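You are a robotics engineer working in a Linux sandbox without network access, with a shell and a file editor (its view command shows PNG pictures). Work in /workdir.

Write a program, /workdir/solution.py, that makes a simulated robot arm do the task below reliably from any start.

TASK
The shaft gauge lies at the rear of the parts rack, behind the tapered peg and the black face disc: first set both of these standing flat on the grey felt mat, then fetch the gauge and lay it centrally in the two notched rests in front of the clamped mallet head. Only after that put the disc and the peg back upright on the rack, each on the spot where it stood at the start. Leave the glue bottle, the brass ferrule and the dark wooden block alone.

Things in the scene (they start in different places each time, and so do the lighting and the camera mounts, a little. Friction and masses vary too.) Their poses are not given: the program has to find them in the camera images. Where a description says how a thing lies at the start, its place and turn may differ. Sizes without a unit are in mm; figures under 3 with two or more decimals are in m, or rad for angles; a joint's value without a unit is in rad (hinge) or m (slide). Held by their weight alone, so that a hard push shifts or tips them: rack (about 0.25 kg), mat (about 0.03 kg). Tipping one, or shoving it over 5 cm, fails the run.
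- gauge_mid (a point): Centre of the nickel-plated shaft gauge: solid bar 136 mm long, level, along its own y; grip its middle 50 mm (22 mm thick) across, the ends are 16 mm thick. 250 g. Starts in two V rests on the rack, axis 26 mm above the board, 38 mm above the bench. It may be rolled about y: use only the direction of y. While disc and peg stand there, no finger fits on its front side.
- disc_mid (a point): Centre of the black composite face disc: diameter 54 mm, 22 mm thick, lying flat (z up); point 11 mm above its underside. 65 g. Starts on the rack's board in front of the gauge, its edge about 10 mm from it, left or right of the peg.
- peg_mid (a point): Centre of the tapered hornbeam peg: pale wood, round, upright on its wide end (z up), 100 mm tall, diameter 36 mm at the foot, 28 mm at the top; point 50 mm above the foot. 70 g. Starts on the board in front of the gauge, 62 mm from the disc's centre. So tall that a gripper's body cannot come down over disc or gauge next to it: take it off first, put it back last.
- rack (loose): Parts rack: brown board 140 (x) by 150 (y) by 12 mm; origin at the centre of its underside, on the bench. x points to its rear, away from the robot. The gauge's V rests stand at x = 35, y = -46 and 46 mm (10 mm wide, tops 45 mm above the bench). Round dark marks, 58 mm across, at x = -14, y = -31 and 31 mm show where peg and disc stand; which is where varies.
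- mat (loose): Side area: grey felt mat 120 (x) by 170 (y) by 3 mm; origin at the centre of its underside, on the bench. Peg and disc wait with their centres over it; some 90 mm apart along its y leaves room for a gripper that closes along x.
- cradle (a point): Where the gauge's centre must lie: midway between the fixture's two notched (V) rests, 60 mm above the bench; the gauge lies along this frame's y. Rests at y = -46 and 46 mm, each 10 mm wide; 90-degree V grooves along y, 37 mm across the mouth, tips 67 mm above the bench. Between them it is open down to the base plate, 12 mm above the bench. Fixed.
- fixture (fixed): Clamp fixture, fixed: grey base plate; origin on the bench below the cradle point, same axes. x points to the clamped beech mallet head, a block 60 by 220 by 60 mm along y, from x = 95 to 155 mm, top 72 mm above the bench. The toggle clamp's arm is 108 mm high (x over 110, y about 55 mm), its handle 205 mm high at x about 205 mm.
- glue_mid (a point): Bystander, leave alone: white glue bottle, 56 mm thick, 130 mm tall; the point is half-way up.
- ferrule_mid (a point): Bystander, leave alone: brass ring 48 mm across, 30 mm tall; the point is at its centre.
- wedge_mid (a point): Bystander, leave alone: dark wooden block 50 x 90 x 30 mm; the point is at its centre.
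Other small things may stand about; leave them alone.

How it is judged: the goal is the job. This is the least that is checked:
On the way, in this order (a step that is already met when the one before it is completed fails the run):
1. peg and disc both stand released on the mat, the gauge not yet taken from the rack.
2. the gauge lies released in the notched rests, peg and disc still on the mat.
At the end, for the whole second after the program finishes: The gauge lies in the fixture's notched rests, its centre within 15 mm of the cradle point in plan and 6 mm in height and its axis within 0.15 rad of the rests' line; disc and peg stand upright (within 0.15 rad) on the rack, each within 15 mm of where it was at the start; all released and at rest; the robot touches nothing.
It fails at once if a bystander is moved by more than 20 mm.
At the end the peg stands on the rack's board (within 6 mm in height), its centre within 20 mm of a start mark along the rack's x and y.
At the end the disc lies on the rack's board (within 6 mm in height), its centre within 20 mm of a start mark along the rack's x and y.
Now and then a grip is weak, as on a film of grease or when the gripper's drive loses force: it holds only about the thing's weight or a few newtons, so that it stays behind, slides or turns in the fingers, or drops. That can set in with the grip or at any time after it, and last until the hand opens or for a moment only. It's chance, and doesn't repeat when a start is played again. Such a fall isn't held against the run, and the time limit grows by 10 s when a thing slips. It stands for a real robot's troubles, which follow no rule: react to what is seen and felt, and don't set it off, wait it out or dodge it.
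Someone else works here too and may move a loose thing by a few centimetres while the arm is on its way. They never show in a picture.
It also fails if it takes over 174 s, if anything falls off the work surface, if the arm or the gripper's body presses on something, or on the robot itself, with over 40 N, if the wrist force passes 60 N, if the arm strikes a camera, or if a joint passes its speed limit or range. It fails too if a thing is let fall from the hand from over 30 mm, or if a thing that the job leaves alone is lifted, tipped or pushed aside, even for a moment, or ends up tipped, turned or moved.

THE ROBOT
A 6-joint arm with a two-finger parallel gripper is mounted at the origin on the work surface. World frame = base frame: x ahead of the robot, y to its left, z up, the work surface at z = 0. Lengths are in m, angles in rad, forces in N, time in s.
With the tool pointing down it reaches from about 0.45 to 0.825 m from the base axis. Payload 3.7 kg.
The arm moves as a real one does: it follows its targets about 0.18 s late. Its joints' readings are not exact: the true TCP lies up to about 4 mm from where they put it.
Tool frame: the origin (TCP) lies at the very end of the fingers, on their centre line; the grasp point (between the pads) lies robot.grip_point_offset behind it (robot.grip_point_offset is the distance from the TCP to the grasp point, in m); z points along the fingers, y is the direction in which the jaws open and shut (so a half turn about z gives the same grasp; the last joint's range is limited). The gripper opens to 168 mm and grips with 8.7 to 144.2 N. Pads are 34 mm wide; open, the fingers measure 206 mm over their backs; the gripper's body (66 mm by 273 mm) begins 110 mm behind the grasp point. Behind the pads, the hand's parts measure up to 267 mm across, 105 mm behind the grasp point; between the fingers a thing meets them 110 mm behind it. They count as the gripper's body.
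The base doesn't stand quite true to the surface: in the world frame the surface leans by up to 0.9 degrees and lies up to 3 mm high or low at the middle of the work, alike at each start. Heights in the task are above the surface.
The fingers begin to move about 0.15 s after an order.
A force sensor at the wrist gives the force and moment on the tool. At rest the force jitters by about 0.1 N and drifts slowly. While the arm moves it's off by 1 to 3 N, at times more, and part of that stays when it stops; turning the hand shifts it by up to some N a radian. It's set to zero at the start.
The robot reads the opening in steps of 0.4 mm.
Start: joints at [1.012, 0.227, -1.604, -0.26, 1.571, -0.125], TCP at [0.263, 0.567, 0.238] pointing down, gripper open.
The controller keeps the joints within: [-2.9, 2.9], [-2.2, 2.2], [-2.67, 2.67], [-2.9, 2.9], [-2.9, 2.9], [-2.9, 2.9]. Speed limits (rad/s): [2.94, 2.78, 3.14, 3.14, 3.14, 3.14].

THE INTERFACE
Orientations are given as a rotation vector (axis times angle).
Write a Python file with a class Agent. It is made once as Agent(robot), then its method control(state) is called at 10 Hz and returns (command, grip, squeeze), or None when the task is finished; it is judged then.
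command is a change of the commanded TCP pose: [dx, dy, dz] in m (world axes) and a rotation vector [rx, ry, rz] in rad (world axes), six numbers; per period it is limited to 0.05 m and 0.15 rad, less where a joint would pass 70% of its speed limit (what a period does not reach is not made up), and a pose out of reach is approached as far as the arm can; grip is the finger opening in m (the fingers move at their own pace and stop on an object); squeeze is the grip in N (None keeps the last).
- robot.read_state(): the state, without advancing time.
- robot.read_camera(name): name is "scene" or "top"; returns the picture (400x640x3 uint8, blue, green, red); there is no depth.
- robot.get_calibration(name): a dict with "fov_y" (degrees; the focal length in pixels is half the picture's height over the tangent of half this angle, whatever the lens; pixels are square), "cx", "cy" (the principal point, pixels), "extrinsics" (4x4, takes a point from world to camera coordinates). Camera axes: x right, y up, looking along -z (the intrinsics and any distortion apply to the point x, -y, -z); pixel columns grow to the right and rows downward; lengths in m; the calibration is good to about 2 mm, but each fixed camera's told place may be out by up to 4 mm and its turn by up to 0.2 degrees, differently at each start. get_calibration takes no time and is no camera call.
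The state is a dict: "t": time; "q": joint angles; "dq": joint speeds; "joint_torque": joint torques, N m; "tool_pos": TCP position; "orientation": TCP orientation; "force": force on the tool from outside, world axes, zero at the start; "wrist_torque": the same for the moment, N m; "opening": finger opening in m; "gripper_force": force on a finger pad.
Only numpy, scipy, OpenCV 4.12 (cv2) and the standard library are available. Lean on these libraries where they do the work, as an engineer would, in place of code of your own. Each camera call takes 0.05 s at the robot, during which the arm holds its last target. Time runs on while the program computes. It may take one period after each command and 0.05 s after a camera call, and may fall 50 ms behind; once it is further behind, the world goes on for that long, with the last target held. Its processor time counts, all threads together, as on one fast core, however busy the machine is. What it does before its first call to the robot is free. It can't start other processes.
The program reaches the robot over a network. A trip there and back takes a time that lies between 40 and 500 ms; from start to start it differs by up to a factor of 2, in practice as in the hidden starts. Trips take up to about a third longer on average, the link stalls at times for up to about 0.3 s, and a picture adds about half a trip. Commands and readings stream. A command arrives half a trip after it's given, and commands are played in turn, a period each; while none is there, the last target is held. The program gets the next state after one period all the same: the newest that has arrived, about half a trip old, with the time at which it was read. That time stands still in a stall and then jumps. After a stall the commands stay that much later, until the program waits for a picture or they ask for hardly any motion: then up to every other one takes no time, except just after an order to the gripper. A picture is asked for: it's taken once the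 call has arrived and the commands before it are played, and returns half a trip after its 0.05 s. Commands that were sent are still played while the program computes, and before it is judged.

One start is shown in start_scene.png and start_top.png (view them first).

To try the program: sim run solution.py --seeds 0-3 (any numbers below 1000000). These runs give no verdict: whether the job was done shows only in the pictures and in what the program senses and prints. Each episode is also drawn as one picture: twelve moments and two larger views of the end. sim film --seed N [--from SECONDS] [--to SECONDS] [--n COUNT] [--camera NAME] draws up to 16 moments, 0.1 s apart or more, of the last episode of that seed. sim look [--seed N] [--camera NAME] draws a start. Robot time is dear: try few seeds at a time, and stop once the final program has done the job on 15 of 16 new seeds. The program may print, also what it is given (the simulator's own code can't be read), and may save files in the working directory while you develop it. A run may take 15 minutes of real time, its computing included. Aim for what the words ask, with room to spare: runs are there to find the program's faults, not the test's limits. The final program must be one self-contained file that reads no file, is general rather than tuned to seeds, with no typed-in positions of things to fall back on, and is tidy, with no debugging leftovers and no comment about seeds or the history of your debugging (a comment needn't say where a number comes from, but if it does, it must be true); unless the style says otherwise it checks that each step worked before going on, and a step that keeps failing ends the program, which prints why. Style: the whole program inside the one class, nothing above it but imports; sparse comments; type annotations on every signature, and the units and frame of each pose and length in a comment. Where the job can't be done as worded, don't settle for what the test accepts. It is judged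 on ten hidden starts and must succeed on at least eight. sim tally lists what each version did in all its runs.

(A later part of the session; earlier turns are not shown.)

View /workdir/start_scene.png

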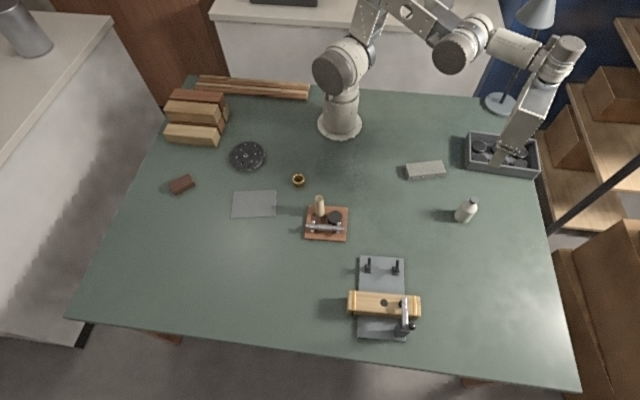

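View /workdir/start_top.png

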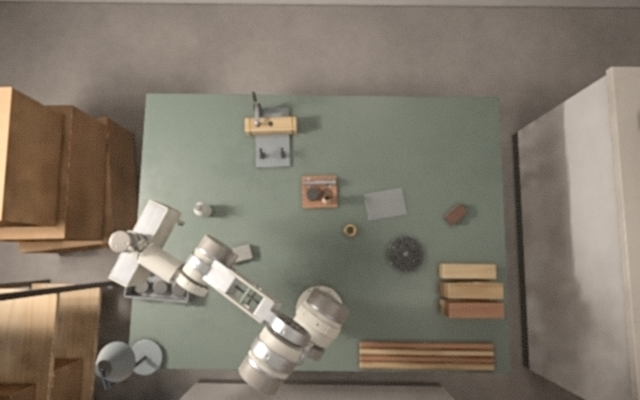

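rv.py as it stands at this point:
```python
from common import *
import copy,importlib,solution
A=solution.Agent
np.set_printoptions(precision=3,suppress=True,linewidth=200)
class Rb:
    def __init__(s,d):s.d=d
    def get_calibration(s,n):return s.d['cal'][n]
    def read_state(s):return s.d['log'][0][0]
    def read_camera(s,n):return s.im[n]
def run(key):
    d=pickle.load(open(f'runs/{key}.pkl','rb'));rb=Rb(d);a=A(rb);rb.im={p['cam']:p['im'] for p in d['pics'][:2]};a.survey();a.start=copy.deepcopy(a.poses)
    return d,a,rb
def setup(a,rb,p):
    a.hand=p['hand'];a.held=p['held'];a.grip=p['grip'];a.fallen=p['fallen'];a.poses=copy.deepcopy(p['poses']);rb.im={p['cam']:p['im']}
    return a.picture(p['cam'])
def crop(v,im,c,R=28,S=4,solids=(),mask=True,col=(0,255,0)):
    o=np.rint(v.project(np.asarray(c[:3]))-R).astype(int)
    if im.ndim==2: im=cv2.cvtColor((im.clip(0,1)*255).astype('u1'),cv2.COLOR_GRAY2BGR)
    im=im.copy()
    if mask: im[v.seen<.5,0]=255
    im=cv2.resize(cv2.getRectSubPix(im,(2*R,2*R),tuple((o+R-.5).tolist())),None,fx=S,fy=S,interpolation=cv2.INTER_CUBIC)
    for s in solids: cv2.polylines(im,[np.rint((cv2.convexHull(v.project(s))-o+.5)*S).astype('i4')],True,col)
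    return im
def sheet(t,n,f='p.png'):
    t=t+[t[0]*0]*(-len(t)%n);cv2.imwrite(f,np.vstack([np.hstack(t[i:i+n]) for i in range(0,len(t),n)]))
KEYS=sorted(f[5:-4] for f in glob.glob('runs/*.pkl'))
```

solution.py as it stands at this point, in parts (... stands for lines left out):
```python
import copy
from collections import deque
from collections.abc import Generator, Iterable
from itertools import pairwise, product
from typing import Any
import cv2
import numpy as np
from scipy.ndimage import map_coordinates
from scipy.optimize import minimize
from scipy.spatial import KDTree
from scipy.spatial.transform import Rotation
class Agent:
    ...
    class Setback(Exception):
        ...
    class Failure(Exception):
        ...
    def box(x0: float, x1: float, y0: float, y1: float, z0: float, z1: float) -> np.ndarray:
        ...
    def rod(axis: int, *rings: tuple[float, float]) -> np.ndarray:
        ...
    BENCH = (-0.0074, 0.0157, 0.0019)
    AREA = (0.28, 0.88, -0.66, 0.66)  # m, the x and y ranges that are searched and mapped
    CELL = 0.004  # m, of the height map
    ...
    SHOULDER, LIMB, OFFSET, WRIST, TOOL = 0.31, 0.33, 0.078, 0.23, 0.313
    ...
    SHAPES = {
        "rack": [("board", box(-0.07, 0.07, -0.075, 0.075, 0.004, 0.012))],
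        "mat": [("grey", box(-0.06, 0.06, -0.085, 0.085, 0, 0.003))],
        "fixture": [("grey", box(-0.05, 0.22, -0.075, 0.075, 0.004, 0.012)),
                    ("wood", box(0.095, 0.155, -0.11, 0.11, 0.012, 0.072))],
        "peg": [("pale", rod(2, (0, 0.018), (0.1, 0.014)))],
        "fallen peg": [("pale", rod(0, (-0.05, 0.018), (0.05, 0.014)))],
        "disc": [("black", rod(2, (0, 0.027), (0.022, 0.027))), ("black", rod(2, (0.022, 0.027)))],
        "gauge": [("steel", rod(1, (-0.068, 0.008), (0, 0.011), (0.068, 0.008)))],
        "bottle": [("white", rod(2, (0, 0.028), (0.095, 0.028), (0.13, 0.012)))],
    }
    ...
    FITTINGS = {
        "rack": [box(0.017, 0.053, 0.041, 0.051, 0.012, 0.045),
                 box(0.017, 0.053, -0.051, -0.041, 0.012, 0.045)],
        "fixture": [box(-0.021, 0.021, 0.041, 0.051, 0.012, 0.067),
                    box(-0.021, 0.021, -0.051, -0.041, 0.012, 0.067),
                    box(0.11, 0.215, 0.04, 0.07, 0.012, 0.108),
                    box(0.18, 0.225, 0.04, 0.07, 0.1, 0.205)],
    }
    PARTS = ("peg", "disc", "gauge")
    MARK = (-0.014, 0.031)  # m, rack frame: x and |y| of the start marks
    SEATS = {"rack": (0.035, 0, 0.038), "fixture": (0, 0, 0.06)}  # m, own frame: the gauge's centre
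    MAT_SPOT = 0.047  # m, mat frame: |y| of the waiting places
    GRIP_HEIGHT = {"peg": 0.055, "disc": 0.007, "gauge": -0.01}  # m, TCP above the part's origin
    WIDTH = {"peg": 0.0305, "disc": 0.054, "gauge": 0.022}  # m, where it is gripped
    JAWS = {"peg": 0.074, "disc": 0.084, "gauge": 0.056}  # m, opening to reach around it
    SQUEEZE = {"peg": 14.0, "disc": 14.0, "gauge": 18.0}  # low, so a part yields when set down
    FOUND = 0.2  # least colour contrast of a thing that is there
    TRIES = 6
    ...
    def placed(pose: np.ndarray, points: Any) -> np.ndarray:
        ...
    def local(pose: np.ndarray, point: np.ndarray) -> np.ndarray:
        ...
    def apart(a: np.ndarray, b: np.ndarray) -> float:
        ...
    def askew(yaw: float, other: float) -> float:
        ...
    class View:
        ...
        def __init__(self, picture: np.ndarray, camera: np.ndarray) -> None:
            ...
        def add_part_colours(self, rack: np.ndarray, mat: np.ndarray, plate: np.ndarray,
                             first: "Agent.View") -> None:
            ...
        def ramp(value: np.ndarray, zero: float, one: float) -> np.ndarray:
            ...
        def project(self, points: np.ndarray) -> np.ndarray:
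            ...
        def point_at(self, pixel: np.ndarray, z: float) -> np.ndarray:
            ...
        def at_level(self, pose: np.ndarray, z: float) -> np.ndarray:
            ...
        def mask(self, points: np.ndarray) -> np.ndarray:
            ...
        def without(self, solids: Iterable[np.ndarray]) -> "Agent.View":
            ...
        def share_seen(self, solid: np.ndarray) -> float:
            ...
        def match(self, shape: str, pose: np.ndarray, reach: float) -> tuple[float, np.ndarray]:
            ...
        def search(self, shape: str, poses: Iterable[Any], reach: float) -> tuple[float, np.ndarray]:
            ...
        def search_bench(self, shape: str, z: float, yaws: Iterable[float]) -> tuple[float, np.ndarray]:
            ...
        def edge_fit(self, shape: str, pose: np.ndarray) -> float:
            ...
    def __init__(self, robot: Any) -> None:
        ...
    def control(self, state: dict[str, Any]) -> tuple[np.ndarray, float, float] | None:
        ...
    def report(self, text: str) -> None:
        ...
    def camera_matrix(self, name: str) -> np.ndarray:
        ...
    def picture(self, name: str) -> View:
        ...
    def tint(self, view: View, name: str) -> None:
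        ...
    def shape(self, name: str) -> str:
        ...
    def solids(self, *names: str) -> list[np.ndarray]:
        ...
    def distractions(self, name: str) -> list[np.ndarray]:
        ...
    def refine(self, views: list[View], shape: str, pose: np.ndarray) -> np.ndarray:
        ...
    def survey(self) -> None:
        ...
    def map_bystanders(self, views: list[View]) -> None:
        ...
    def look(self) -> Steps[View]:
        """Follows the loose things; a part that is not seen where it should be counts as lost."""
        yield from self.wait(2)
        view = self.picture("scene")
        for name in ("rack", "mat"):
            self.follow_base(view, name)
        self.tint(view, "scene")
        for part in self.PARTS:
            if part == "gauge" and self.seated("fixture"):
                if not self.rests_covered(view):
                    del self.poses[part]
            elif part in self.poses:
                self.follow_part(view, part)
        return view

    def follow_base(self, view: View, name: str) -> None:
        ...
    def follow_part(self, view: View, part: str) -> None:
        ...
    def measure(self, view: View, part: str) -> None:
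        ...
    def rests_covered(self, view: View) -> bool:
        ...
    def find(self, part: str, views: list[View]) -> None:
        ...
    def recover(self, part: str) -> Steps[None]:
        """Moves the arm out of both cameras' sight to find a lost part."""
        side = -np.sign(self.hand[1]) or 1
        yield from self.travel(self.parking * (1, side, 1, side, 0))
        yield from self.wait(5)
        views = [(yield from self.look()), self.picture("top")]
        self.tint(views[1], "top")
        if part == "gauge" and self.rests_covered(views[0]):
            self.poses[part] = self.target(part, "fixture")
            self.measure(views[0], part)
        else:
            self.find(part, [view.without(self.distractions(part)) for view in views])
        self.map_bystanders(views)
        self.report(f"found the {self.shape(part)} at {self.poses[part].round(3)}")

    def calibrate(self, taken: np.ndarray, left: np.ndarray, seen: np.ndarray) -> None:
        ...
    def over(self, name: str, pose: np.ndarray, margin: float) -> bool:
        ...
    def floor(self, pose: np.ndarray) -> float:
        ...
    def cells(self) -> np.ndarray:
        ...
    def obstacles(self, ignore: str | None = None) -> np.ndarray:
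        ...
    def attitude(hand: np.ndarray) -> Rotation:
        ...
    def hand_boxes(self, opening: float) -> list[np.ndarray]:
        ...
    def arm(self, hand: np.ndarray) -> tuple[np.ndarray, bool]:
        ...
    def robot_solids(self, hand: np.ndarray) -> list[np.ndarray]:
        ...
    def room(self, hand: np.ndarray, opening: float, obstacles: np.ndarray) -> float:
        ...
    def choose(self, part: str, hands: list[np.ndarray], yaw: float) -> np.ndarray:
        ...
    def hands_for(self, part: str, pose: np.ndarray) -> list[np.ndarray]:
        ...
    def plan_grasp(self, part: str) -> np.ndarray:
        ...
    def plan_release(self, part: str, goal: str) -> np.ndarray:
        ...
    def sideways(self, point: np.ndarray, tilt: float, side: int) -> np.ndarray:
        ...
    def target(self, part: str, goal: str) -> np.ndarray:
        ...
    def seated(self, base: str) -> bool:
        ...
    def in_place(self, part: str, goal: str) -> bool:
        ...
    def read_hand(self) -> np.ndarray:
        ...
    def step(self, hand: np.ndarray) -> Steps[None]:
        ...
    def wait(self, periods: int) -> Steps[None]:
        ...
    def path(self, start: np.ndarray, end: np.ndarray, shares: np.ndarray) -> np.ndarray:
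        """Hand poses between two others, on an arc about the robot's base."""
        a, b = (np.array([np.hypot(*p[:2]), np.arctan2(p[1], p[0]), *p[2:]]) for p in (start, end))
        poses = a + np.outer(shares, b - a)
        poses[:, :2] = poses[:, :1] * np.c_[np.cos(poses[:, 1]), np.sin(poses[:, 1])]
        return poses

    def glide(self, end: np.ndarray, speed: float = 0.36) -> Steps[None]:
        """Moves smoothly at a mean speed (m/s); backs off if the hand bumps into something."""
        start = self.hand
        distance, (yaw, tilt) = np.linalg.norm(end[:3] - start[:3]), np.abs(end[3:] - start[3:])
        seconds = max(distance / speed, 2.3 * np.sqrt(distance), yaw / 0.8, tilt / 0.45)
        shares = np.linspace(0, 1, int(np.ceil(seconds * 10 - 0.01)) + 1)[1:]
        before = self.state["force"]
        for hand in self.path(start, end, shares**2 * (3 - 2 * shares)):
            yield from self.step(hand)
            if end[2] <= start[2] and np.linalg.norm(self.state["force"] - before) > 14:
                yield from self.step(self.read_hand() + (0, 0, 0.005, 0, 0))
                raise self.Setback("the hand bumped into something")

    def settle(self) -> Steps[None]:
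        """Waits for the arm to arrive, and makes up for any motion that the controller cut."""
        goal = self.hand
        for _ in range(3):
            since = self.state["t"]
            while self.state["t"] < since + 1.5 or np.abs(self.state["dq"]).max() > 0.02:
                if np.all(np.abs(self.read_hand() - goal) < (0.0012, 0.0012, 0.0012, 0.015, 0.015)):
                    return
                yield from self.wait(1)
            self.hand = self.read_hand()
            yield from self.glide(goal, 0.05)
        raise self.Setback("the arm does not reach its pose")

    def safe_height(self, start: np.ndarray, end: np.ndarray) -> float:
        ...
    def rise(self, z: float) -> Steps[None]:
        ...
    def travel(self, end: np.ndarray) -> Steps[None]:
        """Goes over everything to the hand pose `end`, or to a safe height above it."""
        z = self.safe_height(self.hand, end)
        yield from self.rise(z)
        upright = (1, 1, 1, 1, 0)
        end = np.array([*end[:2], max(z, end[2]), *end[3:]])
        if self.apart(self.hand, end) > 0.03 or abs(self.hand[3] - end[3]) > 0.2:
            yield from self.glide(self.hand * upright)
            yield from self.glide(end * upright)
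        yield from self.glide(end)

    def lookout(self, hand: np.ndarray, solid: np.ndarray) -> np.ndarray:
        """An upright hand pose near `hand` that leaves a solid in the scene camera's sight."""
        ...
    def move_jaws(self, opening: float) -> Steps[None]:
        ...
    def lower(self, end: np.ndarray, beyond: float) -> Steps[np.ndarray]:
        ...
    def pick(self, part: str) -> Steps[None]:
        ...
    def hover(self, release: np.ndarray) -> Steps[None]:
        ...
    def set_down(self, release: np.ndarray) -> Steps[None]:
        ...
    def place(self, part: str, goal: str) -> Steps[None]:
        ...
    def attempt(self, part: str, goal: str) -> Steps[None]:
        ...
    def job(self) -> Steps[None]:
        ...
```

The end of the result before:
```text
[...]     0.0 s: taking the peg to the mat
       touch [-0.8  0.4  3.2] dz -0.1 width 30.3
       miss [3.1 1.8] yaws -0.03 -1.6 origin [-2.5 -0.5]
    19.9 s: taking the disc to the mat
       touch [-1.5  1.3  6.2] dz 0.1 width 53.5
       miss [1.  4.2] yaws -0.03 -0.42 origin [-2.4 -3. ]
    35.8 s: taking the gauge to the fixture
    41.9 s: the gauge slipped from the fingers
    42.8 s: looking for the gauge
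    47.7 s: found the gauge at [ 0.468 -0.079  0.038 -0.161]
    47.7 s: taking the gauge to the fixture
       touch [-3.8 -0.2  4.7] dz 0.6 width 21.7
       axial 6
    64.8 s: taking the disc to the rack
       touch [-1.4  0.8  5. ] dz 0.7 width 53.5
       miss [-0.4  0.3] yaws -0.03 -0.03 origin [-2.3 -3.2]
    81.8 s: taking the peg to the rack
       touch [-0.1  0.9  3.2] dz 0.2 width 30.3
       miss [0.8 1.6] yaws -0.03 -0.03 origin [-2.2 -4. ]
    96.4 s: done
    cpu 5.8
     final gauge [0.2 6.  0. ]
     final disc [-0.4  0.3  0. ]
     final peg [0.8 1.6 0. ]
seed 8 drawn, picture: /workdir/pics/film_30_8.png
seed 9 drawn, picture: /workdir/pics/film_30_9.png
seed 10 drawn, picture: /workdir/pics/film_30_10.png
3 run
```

```bash
cd /workdir; sim film --seed 0 --from 53 --to 55.2 --n 8; python3 - <<'E'
from rv import *
T=[]
for k,t0,t1 in(('60024',34,60),('79402',10,22)):
  d,a,rb=run(k)
  for p in d['pics']:
    if t0<p['t']<t1:
        v=setup(a,rb,p);a.poses=p['after'];print(k,round(p['t'],1),p['hand'],p['grip'],{n:a.poses.get(n) for n in('disc','mat')},v.share_seen(a.solids('mat')[0]),v.without(a.distractions('mat')).share_seen(a.solids('mat')[0]))
        T.append(crop(v,p['im'],a.poses['mat'],R=40,S=5,solids=a.solids('mat','disc','peg')))
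  print(d['log'][-1][:3])
sheet(T,4)
E
```

View /workdir/p.png

```text
picture: /workdir/pics/part_0_0.png
60024 36.8 [ 0.536 -0.364  0.13   0.044  0.   ] 0.084 {'disc': array([ 0.536, -0.364,  0.003,  0.   ]), 'mat': array([ 0.531, -0.318,  0.   ,  0.11 ])} 0.9715302491103204 0.7864768683274022
60024 39.0 [0.522 0.112 0.13  1.353 0.   ] 0.056 {'disc': array([ 0.539, -0.365,  0.003,  0.   ]), 'mat': array([ 0.531, -0.318,  0.   ,  0.11 ])} 1.0 0.8149466192170819
60024 40.5 [0.602 0.111 0.079 1.353 0.   ] 0.056 {'disc': array([ 0.539, -0.365,  0.003,  0.   ]), 'mat': array([ 0.531, -0.318,  0.   ,  0.11 ])} 1.0 0.8149466192170819
60024 51.4 [0.388 0.379 0.13  1.453 0.   ] 0.056 {'disc': array([ 0.539, -0.365,  0.003,  0.   ]), 'mat': array([ 0.531, -0.318,  0.   ,  0.11 ])} 1.0 0.8149466192170819
60024 54.1 [ 0.539 -0.365  0.13   0.044  0.   ] 0.084 {'disc': array([ 0.539, -0.365,  0.003,  0.   ]), 'mat': array([ 0.531, -0.318,  0.   ,  0.11 ])} 0.9601423487544485 0.7750889679715303
({'t': 54.0, 'q': array([-0.655,  0.369, -1.781, -0.582,  1.59 , -0.735]), 'dq': array([-0.315,  0.045,  0.061,  0.02 ,  0.004,  0.001]), 'joint_torque': array([ 14.665, -47.767,  32.245,  -7.528,   0.682,   0.287]), 'tool_pos': array([ 0.546, -0.313,  0.13 ]), 'orientation': array([-3.126, -0.125, -0.021]), 'force': array([ 0.145, -2.941, -0.436]), 'wrist_torque': array([-0.295,  0.061, -0.035]), 'gripper_force': 0.0, 'opening': 0.08415}, array([ 0.539, -0.365,  0.13 ,  0.044,  0.   ]), 0.084)
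79402 11.6 [ 0.51  -0.281  0.203 -1.55   0.   ] 0.0 {'disc': array([0.45 , 0.3  , 0.012, 0.   ]), 'mat': array([ 0.532, -0.304,  0.   , -0.22 ])} 0.9622093023255813 0.9265988372093024
79402 13.2 [ 0.543 -0.258  0.096 -1.55   0.   ] 0.0 {'disc': array([0.45 , 0.3  , 0.012, 0.   ]), 'mat': array([ 0.532, -0.304,  0.   , -0.22 ])} 0.24127906976744184 0.2056686046511628
79402 21.0 [ 0.51  -0.281  0.13  -1.55   0.   ] 0.074 {'disc': array([0.45 , 0.3  , 0.012, 0.   ]), 'mat': array([ 0.548, -0.313,  0.   , -0.222])} 0.8300423131170662 0.6029619181946403
({'t': 92.25, 'q': array([ 0.545,  0.171, -2.046, -0.672,  1.576,  0.522]), 'dq': array([-0.001, -0.062,  0.044,  0.123, -0.   , -0.001]), 'joint_torque': array([  2.387, -21.094,  29.071,  -7.676,   0.253,   0.256]), 'tool_pos': array([0.433, 0.356, 0.136]), 'orientation': array([-3.124, -0.036, -0.031]), 'force': array([ 0.002, -0.8  ,  0.735]), 'wrist_torque': array([-0.036,  0.036,  0.005]), 'gripper_force': 0.0, 'opening': 0.07405199999999999}, array([0.437, 0.363, 0.137, 0.023, 0.   ]), np.float64(0.074))
```

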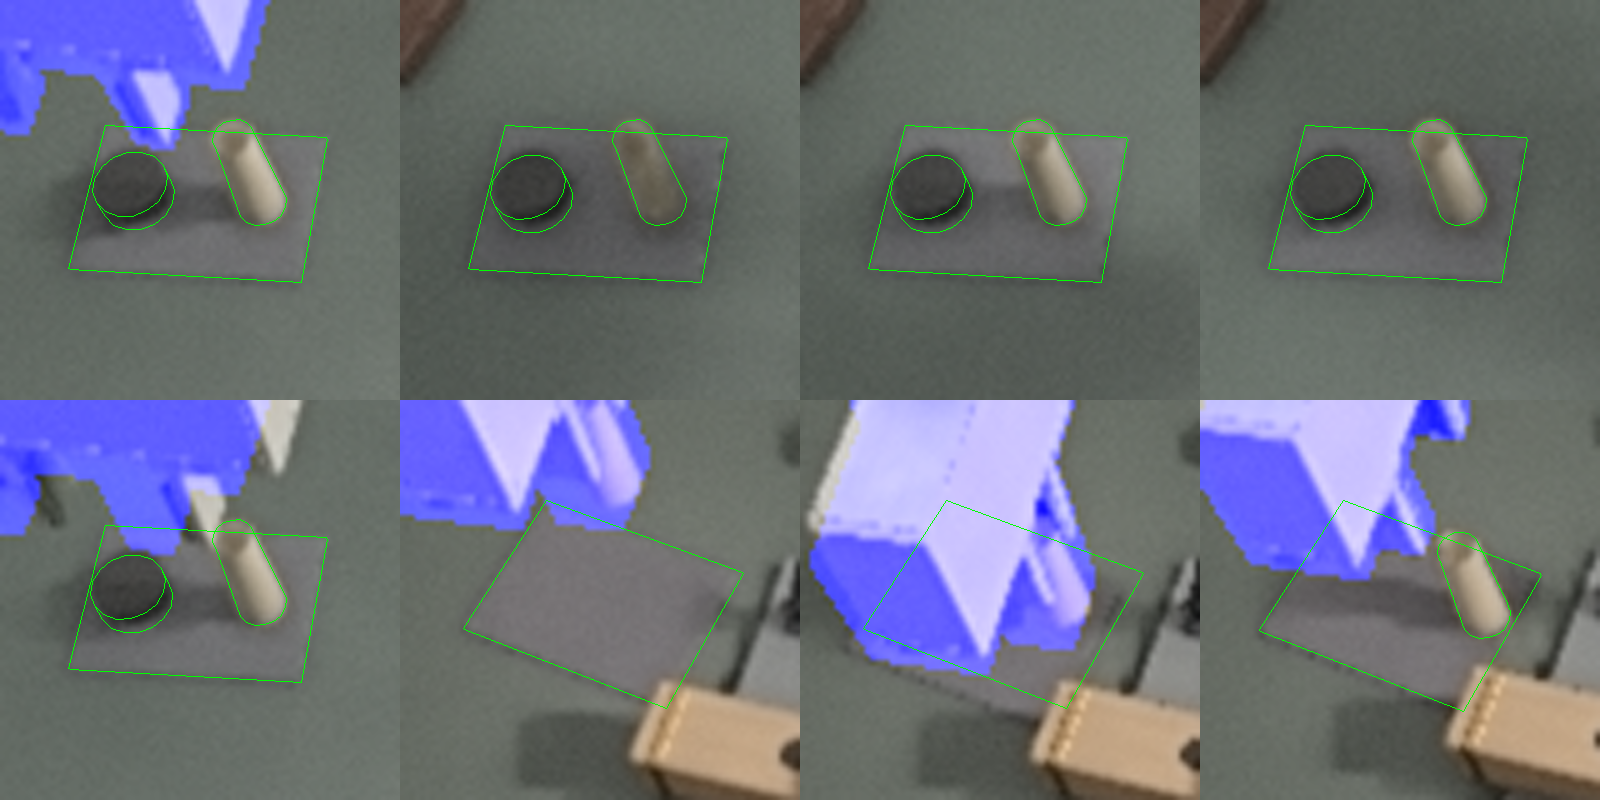

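View /workdir/pics/part_0_0.png

```bash
cd /workdir; python3 - <<'E'
from rv import *
d,a,rb=run('60024')
for st,h,g,held in d['log'][-32:]: print(round(st['t'],2),st['tool_pos'],h,st['force'],st['dq'])
E
sim film --seed 0 --from 54.6 --to 55.14 --n 6 --camera scene
```

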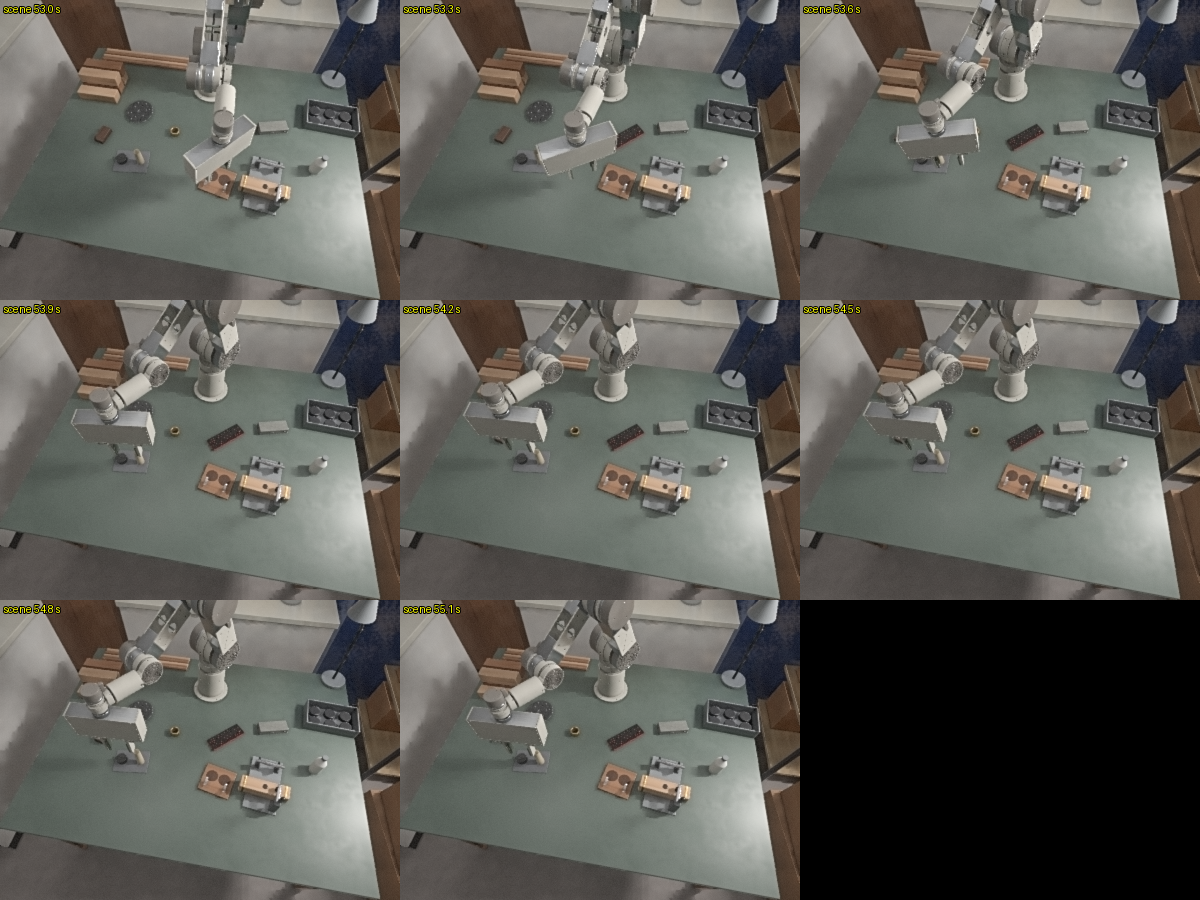

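```text
50.58 [0.466 0.35  0.091] [0.447 0.356 0.117 1.453 0.   ] [-0.748 -0.287  0.431] [ 0.002 -0.331  0.122  0.422  0.     0.   ]
50.66 [0.466 0.35  0.102] [0.433 0.362 0.12  1.453 0.   ] [-1.357  1.482  0.457] [ 0.002 -0.262  0.106  0.333  0.     0.001]
50.73 [0.466 0.35  0.11 ] [0.417 0.369 0.124 1.453 0.   ] [-0.28   0.792  2.21 ] [ 0.007 -0.166  0.067  0.22  -0.     0.   ]
50.88 [0.463 0.352 0.115] [0.402 0.374 0.127 1.453 0.   ] [-0.479  0.401  0.36 ] [ 0.082 -0.087 -0.048  0.071 -0.     0.094]
50.96 [0.456 0.354 0.115] [0.392 0.378 0.129 1.453 0.   ] [ 0.198  0.032 -0.563] [ 0.153 -0.149 -0.142  0.05   0.001  0.154]
51.07 [0.442 0.36  0.117] [0.388 0.379 0.13  1.453 0.   ] [-0.527  0.089 -0.714] [ 0.222 -0.241 -0.194  0.043 -0.     0.211]
51.15 [0.43  0.366 0.121] [0.388 0.379 0.13  1.453 0.   ] [-0.858  0.434 -0.608] [ 0.244 -0.272 -0.205  0.045  0.     0.228]
51.27 [0.414 0.373 0.125] [0.388 0.379 0.13  1.453 0.   ] [-0.894  0.723  1.179] [ 0.218 -0.247 -0.184  0.045 -0.001  0.208]
51.37 [0.402 0.377 0.128] [0.391 0.377 0.13  1.444 0.   ] [-1.216  0.043  0.071] [ 0.155 -0.174 -0.13   0.036 -0.     0.147]
51.81 [0.391 0.38  0.129] [0.401 0.369 0.13  1.42  0.   ] [-0.399 -0.156 -0.337] [ 0.002 -0.004 -0.001  0.001 -0.001  0.003]
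51.92 [0.391 0.38  0.129] [0.417 0.355 0.13  1.381 0.   ] [-0.767 -0.295 -0.309] [-0.    -0.004  0.    -0.001 -0.    -0.   ]
52.01 [0.392 0.379 0.129] [0.438 0.336 0.13  1.33  0.   ] [-1.52   0.534  0.076] [-0.049 -0.     0.     0.004  0.001  0.002]
52.12 [0.397 0.375 0.129] [0.461 0.312 0.13  1.267 0.   ] [-3.362  1.724 -0.363] [-0.19   0.031  0.055  0.008  0.     0.009]
52.21 [0.408 0.366 0.13 ] [0.487 0.282 0.13  1.195 0.   ] [-2.227  2.452  0.016] [-0.323  0.07   0.092  0.014  0.006  0.015]
52.3 [0.423 0.354 0.13 ] [0.513 0.246 0.13  1.116 0.   ] [-1.97   0.881  0.673] [-0.429  0.091  0.113  0.022  0.005  0.019]
52.4 [0.443 0.335 0.13 ] [0.537 0.204 0.13  1.029 0.   ] [-1.408  1.559  0.008] [-0.537  0.111  0.143  0.031  0.008  0.026]
52.52 [0.47  0.306 0.131] [0.56  0.158 0.13  0.938 0.   ] [-1.473  0.243 -0.34 ] [-0.652  0.133  0.177  0.038  0.01   0.029]
52.62 [0.495 0.275 0.131] [0.579 0.107 0.13  0.844 0.   ] [0.034 2.304 0.836] [-0.735  0.149  0.199  0.046  0.011  0.034]
52.71 [0.519 0.242 0.131] [0.594 0.053 0.13  0.748 0.   ] [2.212 2.438 0.032] [-0.793  0.162  0.217  0.051  0.013  0.04 ]
52.81 [0.543 0.2   0.131] [ 0.604 -0.002  0.13   0.653  0.   ] [1.286 0.946 0.076] [-0.831  0.167  0.224  0.055  0.013  0.062]
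52.91 [0.564 0.156 0.132] [ 0.608 -0.058  0.13   0.558  0.   ] [ 1.397 -1.481  0.607] [-0.837  0.164  0.22   0.057  0.013  0.09 ]
53.01 [0.581 0.109 0.132] [ 0.608 -0.113  0.13   0.467  0.   ] [0.953 0.095 0.765] [-0.832  0.155  0.21   0.056  0.013  0.113]
53.11 [0.594 0.06  0.132] [ 0.602 -0.165  0.13   0.381  0.   ] [0.66  0.112 0.794] [-0.828  0.143  0.195  0.055  0.014  0.123]
53.21 [0.602 0.011 0.132] [ 0.594 -0.214  0.13   0.301  0.   ] [ 3.747 -0.926  0.814] [-0.821  0.13   0.176  0.049  0.013  0.12 ]
53.31 [ 0.606 -0.039  0.132] [ 0.582 -0.257  0.13   0.229  0.   ] [ 1.217 -0.372  0.497] [-0.817  0.117  0.161  0.047  0.013  0.099]
53.41 [ 0.605 -0.089  0.132] [ 0.57  -0.294  0.13   0.167  0.   ] [0.937 0.089 1.459] [-0.811  0.111  0.153  0.046  0.012  0.065]
53.52 [ 0.599 -0.142  0.131] [ 0.558 -0.324  0.13   0.116  0.   ] [ 1.211 -3.087 -1.015] [-0.793  0.105  0.144  0.044  0.009  0.03 ]
53.59 [ 0.592 -0.178  0.131] [ 0.548 -0.346  0.13   0.077  0.   ] [ 0.607 -2.009 -2.608] [-0.754  0.101  0.138  0.044  0.009  0.016]
53.72 [ 0.578 -0.231  0.131] [ 0.541 -0.36   0.13   0.053  0.   ] [ 2.09  -0.627 -0.469] [-0.652  0.09   0.121  0.04   0.008  0.008]
53.81 [ 0.567 -0.264  0.131] [ 0.539 -0.365  0.13   0.044  0.   ] [ 1.361 -2.946 -1.63 ] [-0.557  0.079  0.105  0.033  0.005  0.003]
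53.91 [ 0.555 -0.293  0.13 ] [ 0.539 -0.365  0.13   0.044  0.   ] [ 1.634 -2.766 -0.294] [-0.438  0.063  0.085  0.027  0.004  0.001]
54.0 [ 0.546 -0.313  0.13 ] [ 0.539 -0.365  0.13   0.044  0.   ] [ 0.145 -2.941 -0.436] [-0.315  0.045  0.061  0.02   0.004  0.001]
picture: /workdir/pics/part_1_0.png
```

```bash
cd /workdir; python3 - <<'E'
exec(open('ed.py').read())
rep('speed: float = 0.36','speed: float = 0.29')
rep('''        distance, (yaw, tilt) = np.linalg.norm(end[:3] - start[:3]), np.abs(end[3:] - start[3:])
''','''        route = self.path(start, end, np.linspace(0, 1, 11))
        distance = 10 * np.linalg.norm(np.diff(route[:, :3], axis=0), axis=1).max()
        yaw, tilt = np.abs(end[3:] - start[3:])
''')
rep('''    def settle(self) -> Steps[None]:
        """Waits for the arm to arrive, and makes up for any motion that the controller cut."""
''','''    def settle(self, slack: float = 0.0012) -> Steps[None]:
        """Waits for the arm to come within `slack` (m), making up for motion the controller cut."""
''')
rep("< (0.0012, 0.0012, 0.0012, 0.015, 0.015))","< slack * np.array([1, 1, 1, 12, 12]))")
rep('''        yield from self.glide(end)

''','''        yield from self.glide(end)
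        yield from self.settle(0.004)

''')
rep('''        yield from self.wait(2)
        view = self.picture("scene")''','''        yield from self.settle(0.006)
        view = self.picture("scene")''')
rep('''        yield from self.wait(5)
''','')
save()
E
cat > x2.py <<'E'
_place=Agent.place
def place(s,part,goal):
    rng=s.__dict__.setdefault('rng',np.random.default_rng(int(s.key)+SALT));done=s.__dict__.setdefault('done',[])
    if (part,goal) in DROPS and (part,goal) not in done:
        done.append((part,goal));ob=s.obstacles();tree=KDTree(ob[ob[:,2]>HMIN,:2])
        while True:
            r=rng.uniform(.47,.68);az=rng.uniform(-.7,.6);p=np.array([r*np.cos(az),r*np.sin(az),0,rng.uniform(-2,2),0]);p[2]=s.floor(p)
            p+={'peg':(0,0,.062,0,rng.choice([-.5,.5])),'disc':(0,0,.027,0,.2),'gauge':(0,0,.02,0,0)}[part]
            if tree.query(p[:2])[0]>(.12 if part=='peg' else .085) and s.room(p,.09,ob)>.01: break
        print('   TEST drop',part,p.round(3))
        yield from s.travel(p);yield from s.glide(p,.1);yield from s.settle()
        s.held=None;yield from s.move_jaws(.09);yield from s.wait(8)
        raise s.Setback('TEST slip')
    yield from _place(s,part,goal)
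Agent.place=place
E
(cat x2.py; echo "SALT=0;HMIN=.004;DROPS=[('peg','mat')]") > x3.py; python3 mkdbg.py dbg.py x3.py; sim run dbg.py --seeds 0-3 | grep -v -E "touch|miss|final"
```

```text
seed 0: ran (116.4 s, 2.83 s of it while the program computed)
  peaks (forces smoothed over 0.04 s; joint_speed as a share of its limit): {'wrist_N': 13.84, 'joint_speed': 0.56}
  printed:
    key 60024
       {'fixture': [0.462, 0.349, 0.0, -0.118], 'rack': [0.568, 0.119, 0.0, -0.218], 'mat': [0.531, -0.318, 0.0, 0.11], 'bottle': [0.431, 0.585, 0.0, 0.0]} {'peg': [-27.0, -30.6], 'disc': [-10.5, 31.7]} [ 4.8061  0.4386 -7.4   ]
    0.0 s: taking the peg to the mat
       TEST drop peg [ 0.524 -0.276  0.065  0.623  0.5  ]
    15.9 s: TEST slip
    16.8 s: looking for the peg
    22.5 s: found the fallen peg at [ 0.484 -0.304  0.018  3.755]
    22.5 s: taking the peg to the mat
    47.6 s: taking the disc to the mat
    65.0 s: taking the gauge to the fixture
       axial 4
    80.3 s: taking the disc to the rack
    99.2 s: taking the peg to the rack
    114.7 s: done
    cpu 6.3
seed 1: ran (116.87 s, 2.77 s of it while the program computed)
  peaks (forces smoothed over 0.04 s; joint_speed as a share of its limit): {'wrist_N': 24.69, 'joint_speed': 0.54}
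  printed:
    key 27987
       {'fixture': [0.503, 0.312, 0.0, 0.017], 'rack': [0.563, -0.303, 0.0, 0.225], 'mat': [0.519, 0.068, 0.0, -0.043], 'bottle': [0.428, 0.555, 0.0, 0.0]} {'peg': [-16.5, 29.5], 'disc': [-12.2, -31.2]} [-1.4562  3.0546 -7.4   ]
    0.0 s: taking the peg to the mat
       TEST drop peg [ 0.654  0.014  0.062 -1.682  0.5  ]
    18.1 s: TEST slip
    18.9 s: looking for the peg
    23.3 s: found the fallen peg at [0.657 0.063 0.015 1.479]
    23.3 s: taking the peg to the mat
    50.8 s: taking the disc to the mat
    67.3 s: taking the gauge to the fixture
       axial 0
    83.4 s: taking the disc to the rack
    99.9 s: taking the peg to the rack
    115.2 s: done
    cpu 6.2
seed 2: ran (122.12 s, 2.83 s of it while the program computed)
  peaks (forces smoothed over 0.04 s; joint_speed as a share of its limit): {'wrist_N': 25.06, 'joint_speed': 0.54}; upsets: ['mat was moved 19 mm at 13.9 s']
  printed:
    key 79402
       {'fixture': [0.533, -0.104, 0.0, -0.082], 'rack': [0.453, 0.332, 0.0, 0.021], 'mat': [0.532, -0.304, 0.0, -0.22], 'bottle': [0.422, 0.544, 0.0, 0.0]} {'peg': [-10.8, 31.5], 'disc': [-3.7, -31.9]} [ 3.585  -1.8272 -7.4   ]
    0.0 s: taking the peg to the mat
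       TEST drop peg [ 0.49  -0.322  0.065  1.722  0.5  ]
    16.8 s: TEST slip
    17.7 s: looking for the peg
       23.6 moved mat [ 17.1  -8.4   0.  -25.5] hand [0.27 0.57 0.24 1.14 0.  ]
    23.6 s: found the fallen peg at [ 0.499 -0.372  0.018 -1.396]
    23.6 s: taking the peg to the mat
    48.8 s: taking the disc to the mat
    66.5 s: taking the gauge to the fixture
    79.3 s: the hand bumped into something
    79.3 s: putting the gauge back
    87.5 s: looking for the gauge
    92.4 s: found the gauge at [0.491 0.332 0.038 0.024]
    92.4 s: taking the gauge to the fixture
    107.0 s: the hand bumped into something
    107.0 s: putting the gauge back
    115.2 s: looking for the gauge
    120.1 s: found the gauge at [0.495 0.332 0.038 0.028]
    120.1 s: stopped: cannot get the gauge onto the fixture
    cpu 5.9
seed 3: ran (113.45 s, 2.64 s of it while the program computed)
  peaks (forces smoothed over 0.04 s; joint_speed as a share of its limit): {'wrist_N': 24.79, 'joint_speed': 0.49}; upsets: ['mat was moved 25 mm at 4.1 s']
  printed:
    key 71949
       {'fixture': [0.555, 0.174, 0.0, 0.007], 'rack': [0.384, -0.347, 0.0, 0.017], 'mat': [0.612, -0.051, 0.0, -0.171], 'bottle': [0.373, 0.465, 0.0, 0.0]} {'peg': [-16.4, -31.1], 'disc': [-11.4, 33.9]} [ 0.7381 -1.3556 -7.4   ]
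    0.0 s: taking the peg to the mat
       6.3 moved mat [-12.9  20.9   0.   -2.3] hand [ 0.37 -0.38  0.15  0.02  0.  ]
       TEST drop peg [ 0.648 -0.092  0.065  0.754 -0.5  ]
    18.2 s: TEST slip
    19.1 s: looking for the peg
    24.2 s: found the fallen peg at [ 0.684 -0.063  0.015  0.758]
    24.2 s: taking the peg to the mat
    48.1 s: taking the disc to the mat
    63.5 s: taking the gauge to the fixture
       axial 2
    79.1 s: taking the disc to the rack
    95.9 s: taking the peg to the rack
    111.8 s: done
    cpu 6.0
seed 0 drawn, picture: /workdir/pics/film_34_0.png
seed 1 drawn, picture: /workdir/pics/film_34_1.png
seed 2 drawn, picture: /workdir/pics/film_34_2.png
seed 3 drawn, picture: /workdir/pics/film_34_3.png
4 run
```

```bash
cd /workdir; sim film --seed 2 --from 77.5 --to 80.5 --n 8; python3 - <<'E'
from rv import *
d,a,rb=run('79402')
for st,h,g,held in d['log']:
    if 76.5<st['t']<80.5: print(round(st['t'],2),st['tool_pos'],h,st['force'].round(1),st['opening'])
print(d['poses'])
E
```

View /workdir/pics/film_34_2.png

```text
picture: /workdir/pics/part_2_2.png
76.56 [ 0.535 -0.107  0.122] [ 0.533 -0.104  0.085 -1.653  0.   ] [-1.5  1.3 -2.1] 0.021692
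76.66 [ 0.535 -0.107  0.106] [ 0.533 -0.104  0.085 -1.653  0.   ] [-0.8  0.5 -2.1] 0.021692
76.76 [ 0.534 -0.107  0.094] [ 0.533 -0.104  0.085 -1.653  0.   ] [-0.7 -0.3 -4.7] 0.021692
76.86 [ 0.533 -0.107  0.087] [ 0.533 -0.104  0.085 -1.653  0.   ] [-1.5  0.7 -4.7] 0.021692
76.95 [ 0.534 -0.107  0.086] [ 0.533 -0.104  0.082 -1.653  0.   ] [-1.3  0.  -3.7] 0.021692
77.06 [ 0.535 -0.107  0.087] [ 0.533 -0.104  0.079 -1.653  0.   ] [-0.7  0.3 -2.9] 0.021692
77.16 [ 0.536 -0.108  0.087] [ 0.533 -0.104  0.076 -1.653  0.   ] [-1.   0.  -2.6] 0.021692
77.25 [ 0.536 -0.108  0.085] [ 0.533 -0.104  0.073 -1.653  0.   ] [-0.8  0.2 -2.3] 0.021692
77.36 [ 0.535 -0.108  0.081] [ 0.533 -0.104  0.07  -1.653  0.   ] [-1.   0.6 -3.1] 0.021692
77.45 [ 0.535 -0.108  0.078] [ 0.533 -0.104  0.067 -1.653  0.   ] [-0.6  0.5 -3.2] 0.021692
77.55 [ 0.535 -0.108  0.075] [ 0.533 -0.104  0.064 -1.653  0.   ] [-0.4  0.  -3.3] 0.021692
77.66 [ 0.535 -0.108  0.072] [ 0.533 -0.104  0.062 -1.653  0.   ] [-0.4  0.6 -2.8] 0.021692
77.75 [ 0.535 -0.108  0.069] [ 0.533 -0.104  0.061 -1.653  0.   ] [-0.6  0.5 -2.8] 0.021692
77.86 [ 0.535 -0.108  0.066] [ 0.533 -0.104  0.059 -1.653  0.   ] [-0.8  0.4 -3.7] 0.021692
77.95 [ 0.535 -0.108  0.064] [ 0.533 -0.104  0.058 -1.653  0.   ] [-0.7  0.2 -3.9] 0.021692
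78.06 [ 0.535 -0.108  0.062] [ 0.533 -0.104  0.057 -1.653  0.   ] [-0.4  0.2 -3.8] 0.021692
78.15 [ 0.535 -0.108  0.06 ] [ 0.533 -0.104  0.056 -1.653  0.   ] [-1.1 -0.1 -3.2] 0.021692
78.16 [ 0.535 -0.108  0.06 ] [ 0.533 -0.104  0.055 -1.653  0.   ] [-1.2 -0.  -3. ] 0.021692
78.35 [ 0.535 -0.108  0.058] [ 0.533 -0.104  0.055 -1.653  0.   ] [-1.1  0.1 -3.4] 0.021692
78.46 [ 0.535 -0.108  0.058] [ 0.533 -0.104  0.054 -1.653  0.   ] [-0.4  0.1 -3.2] 0.021692
78.56 [ 0.535 -0.108  0.057] [ 0.533 -0.104  0.054 -1.653  0.   ] [-0.8 -0.3 -3.1] 0.021692
78.65 [ 0.535 -0.108  0.056] [ 0.533 -0.104  0.054 -1.653  0.   ] [-1.2 -0.  -2.6] 0.021692
78.75 [ 0.535 -0.108  0.056] [ 0.533 -0.104  0.055 -1.653  0.   ] [-14.7   3.5  14.8] 0.021692
78.85 [ 0.535 -0.108  0.056] [ 0.531 -0.104  0.055 -1.653  0.   ] [-18.2   5.   17.3] 0.021692
78.95 [ 0.535 -0.108  0.055] [ 0.529 -0.104  0.055 -1.653  0.   ] [-18.5   4.7  17.4] 0.021692
79.06 [ 0.535 -0.108  0.055] [ 0.528 -0.104  0.055 -1.653  0.   ] [-18.    4.4  17. ] 0.021692
79.16 [ 0.535 -0.108  0.055] [ 0.532 -0.104  0.059 -1.653  0.   ] [-3.1 -0.2 -0. ] 0.021692
79.26 [ 0.534 -0.107  0.055] [ 0.532 -0.104  0.064 -1.653  0.   ] [-0.3  0.6 -3.1] 0.021692
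79.36 [ 0.532 -0.107  0.055] [ 0.532 -0.104  0.075 -1.653  0.   ] [-1.3  0.4 -3.3] 0.021692
79.45 [ 0.531 -0.107  0.056] [ 0.532 -0.104  0.092 -1.653  0.   ] [-1.7  1.  -4. ] 0.021692
79.56 [ 0.533 -0.107  0.059] [ 0.532 -0.104  0.111 -1.653  0.   ] [-0.8  0.2 -2.9] 0.021692
79.66 [ 0.533 -0.108  0.064] [ 0.532 -0.104  0.13  -1.653  0.   ] [-1.1  0.4 -5.9] 0.021692
79.76 [ 0.533 -0.108  0.074] [ 0.532 -0.104  0.147 -1.653  0.   ] [-1.  -0.3 -3.7] 0.021692
79.86 [ 0.534 -0.108  0.09 ] [ 0.532 -0.104  0.159 -1.653  0.   ] [-2.2 -0.2 -4.1] 0.021692
79.96 [ 0.534 -0.108  0.109] [ 0.532 -0.104  0.163 -1.653  0.   ] [-1.8 -0.9 -3.3] 0.021692
80.06 [ 0.535 -0.108  0.128] [ 0.534 -0.1    0.163 -1.652  0.   ] [-0.9 -0.8 -4.2] 0.021692
80.15 [ 0.535 -0.108  0.143] [ 0.537 -0.088  0.163 -1.649  0.   ] [-1.4 -0.3 -3.7] 0.021692
80.25 [ 0.535 -0.108  0.156] [ 0.542 -0.07   0.163 -1.645  0.   ] [-1.2 -0.8 -2.3] 0.021692
80.36 [ 0.535 -0.108  0.163] [ 0.547 -0.045  0.163 -1.639  0.   ] [-1.  -1.4 -1.7] 0.021692
80.46 [ 0.535 -0.103  0.163] [ 0.552 -0.016  0.163 -1.632  0.   ] [-1.  -1.9 -2.6] 0.021692
{'fixture': array([ 0.533, -0.104,  0.   , -0.082]), 'rack': array([0.46 , 0.331, 0.   , 0.028]), 'mat': array([ 0.549, -0.312,  0.   , -0.246]), 'peg': array([ 0.505, -0.372,  0.003,  0.   ]), 'disc': array([ 0.559, -0.265,  0.003,  0.   ]), 'gauge': array([0.495, 0.332, 0.038, 0.028]), 'bottle': array([0.422, 0.544, 0.   , 0.   ])}
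```

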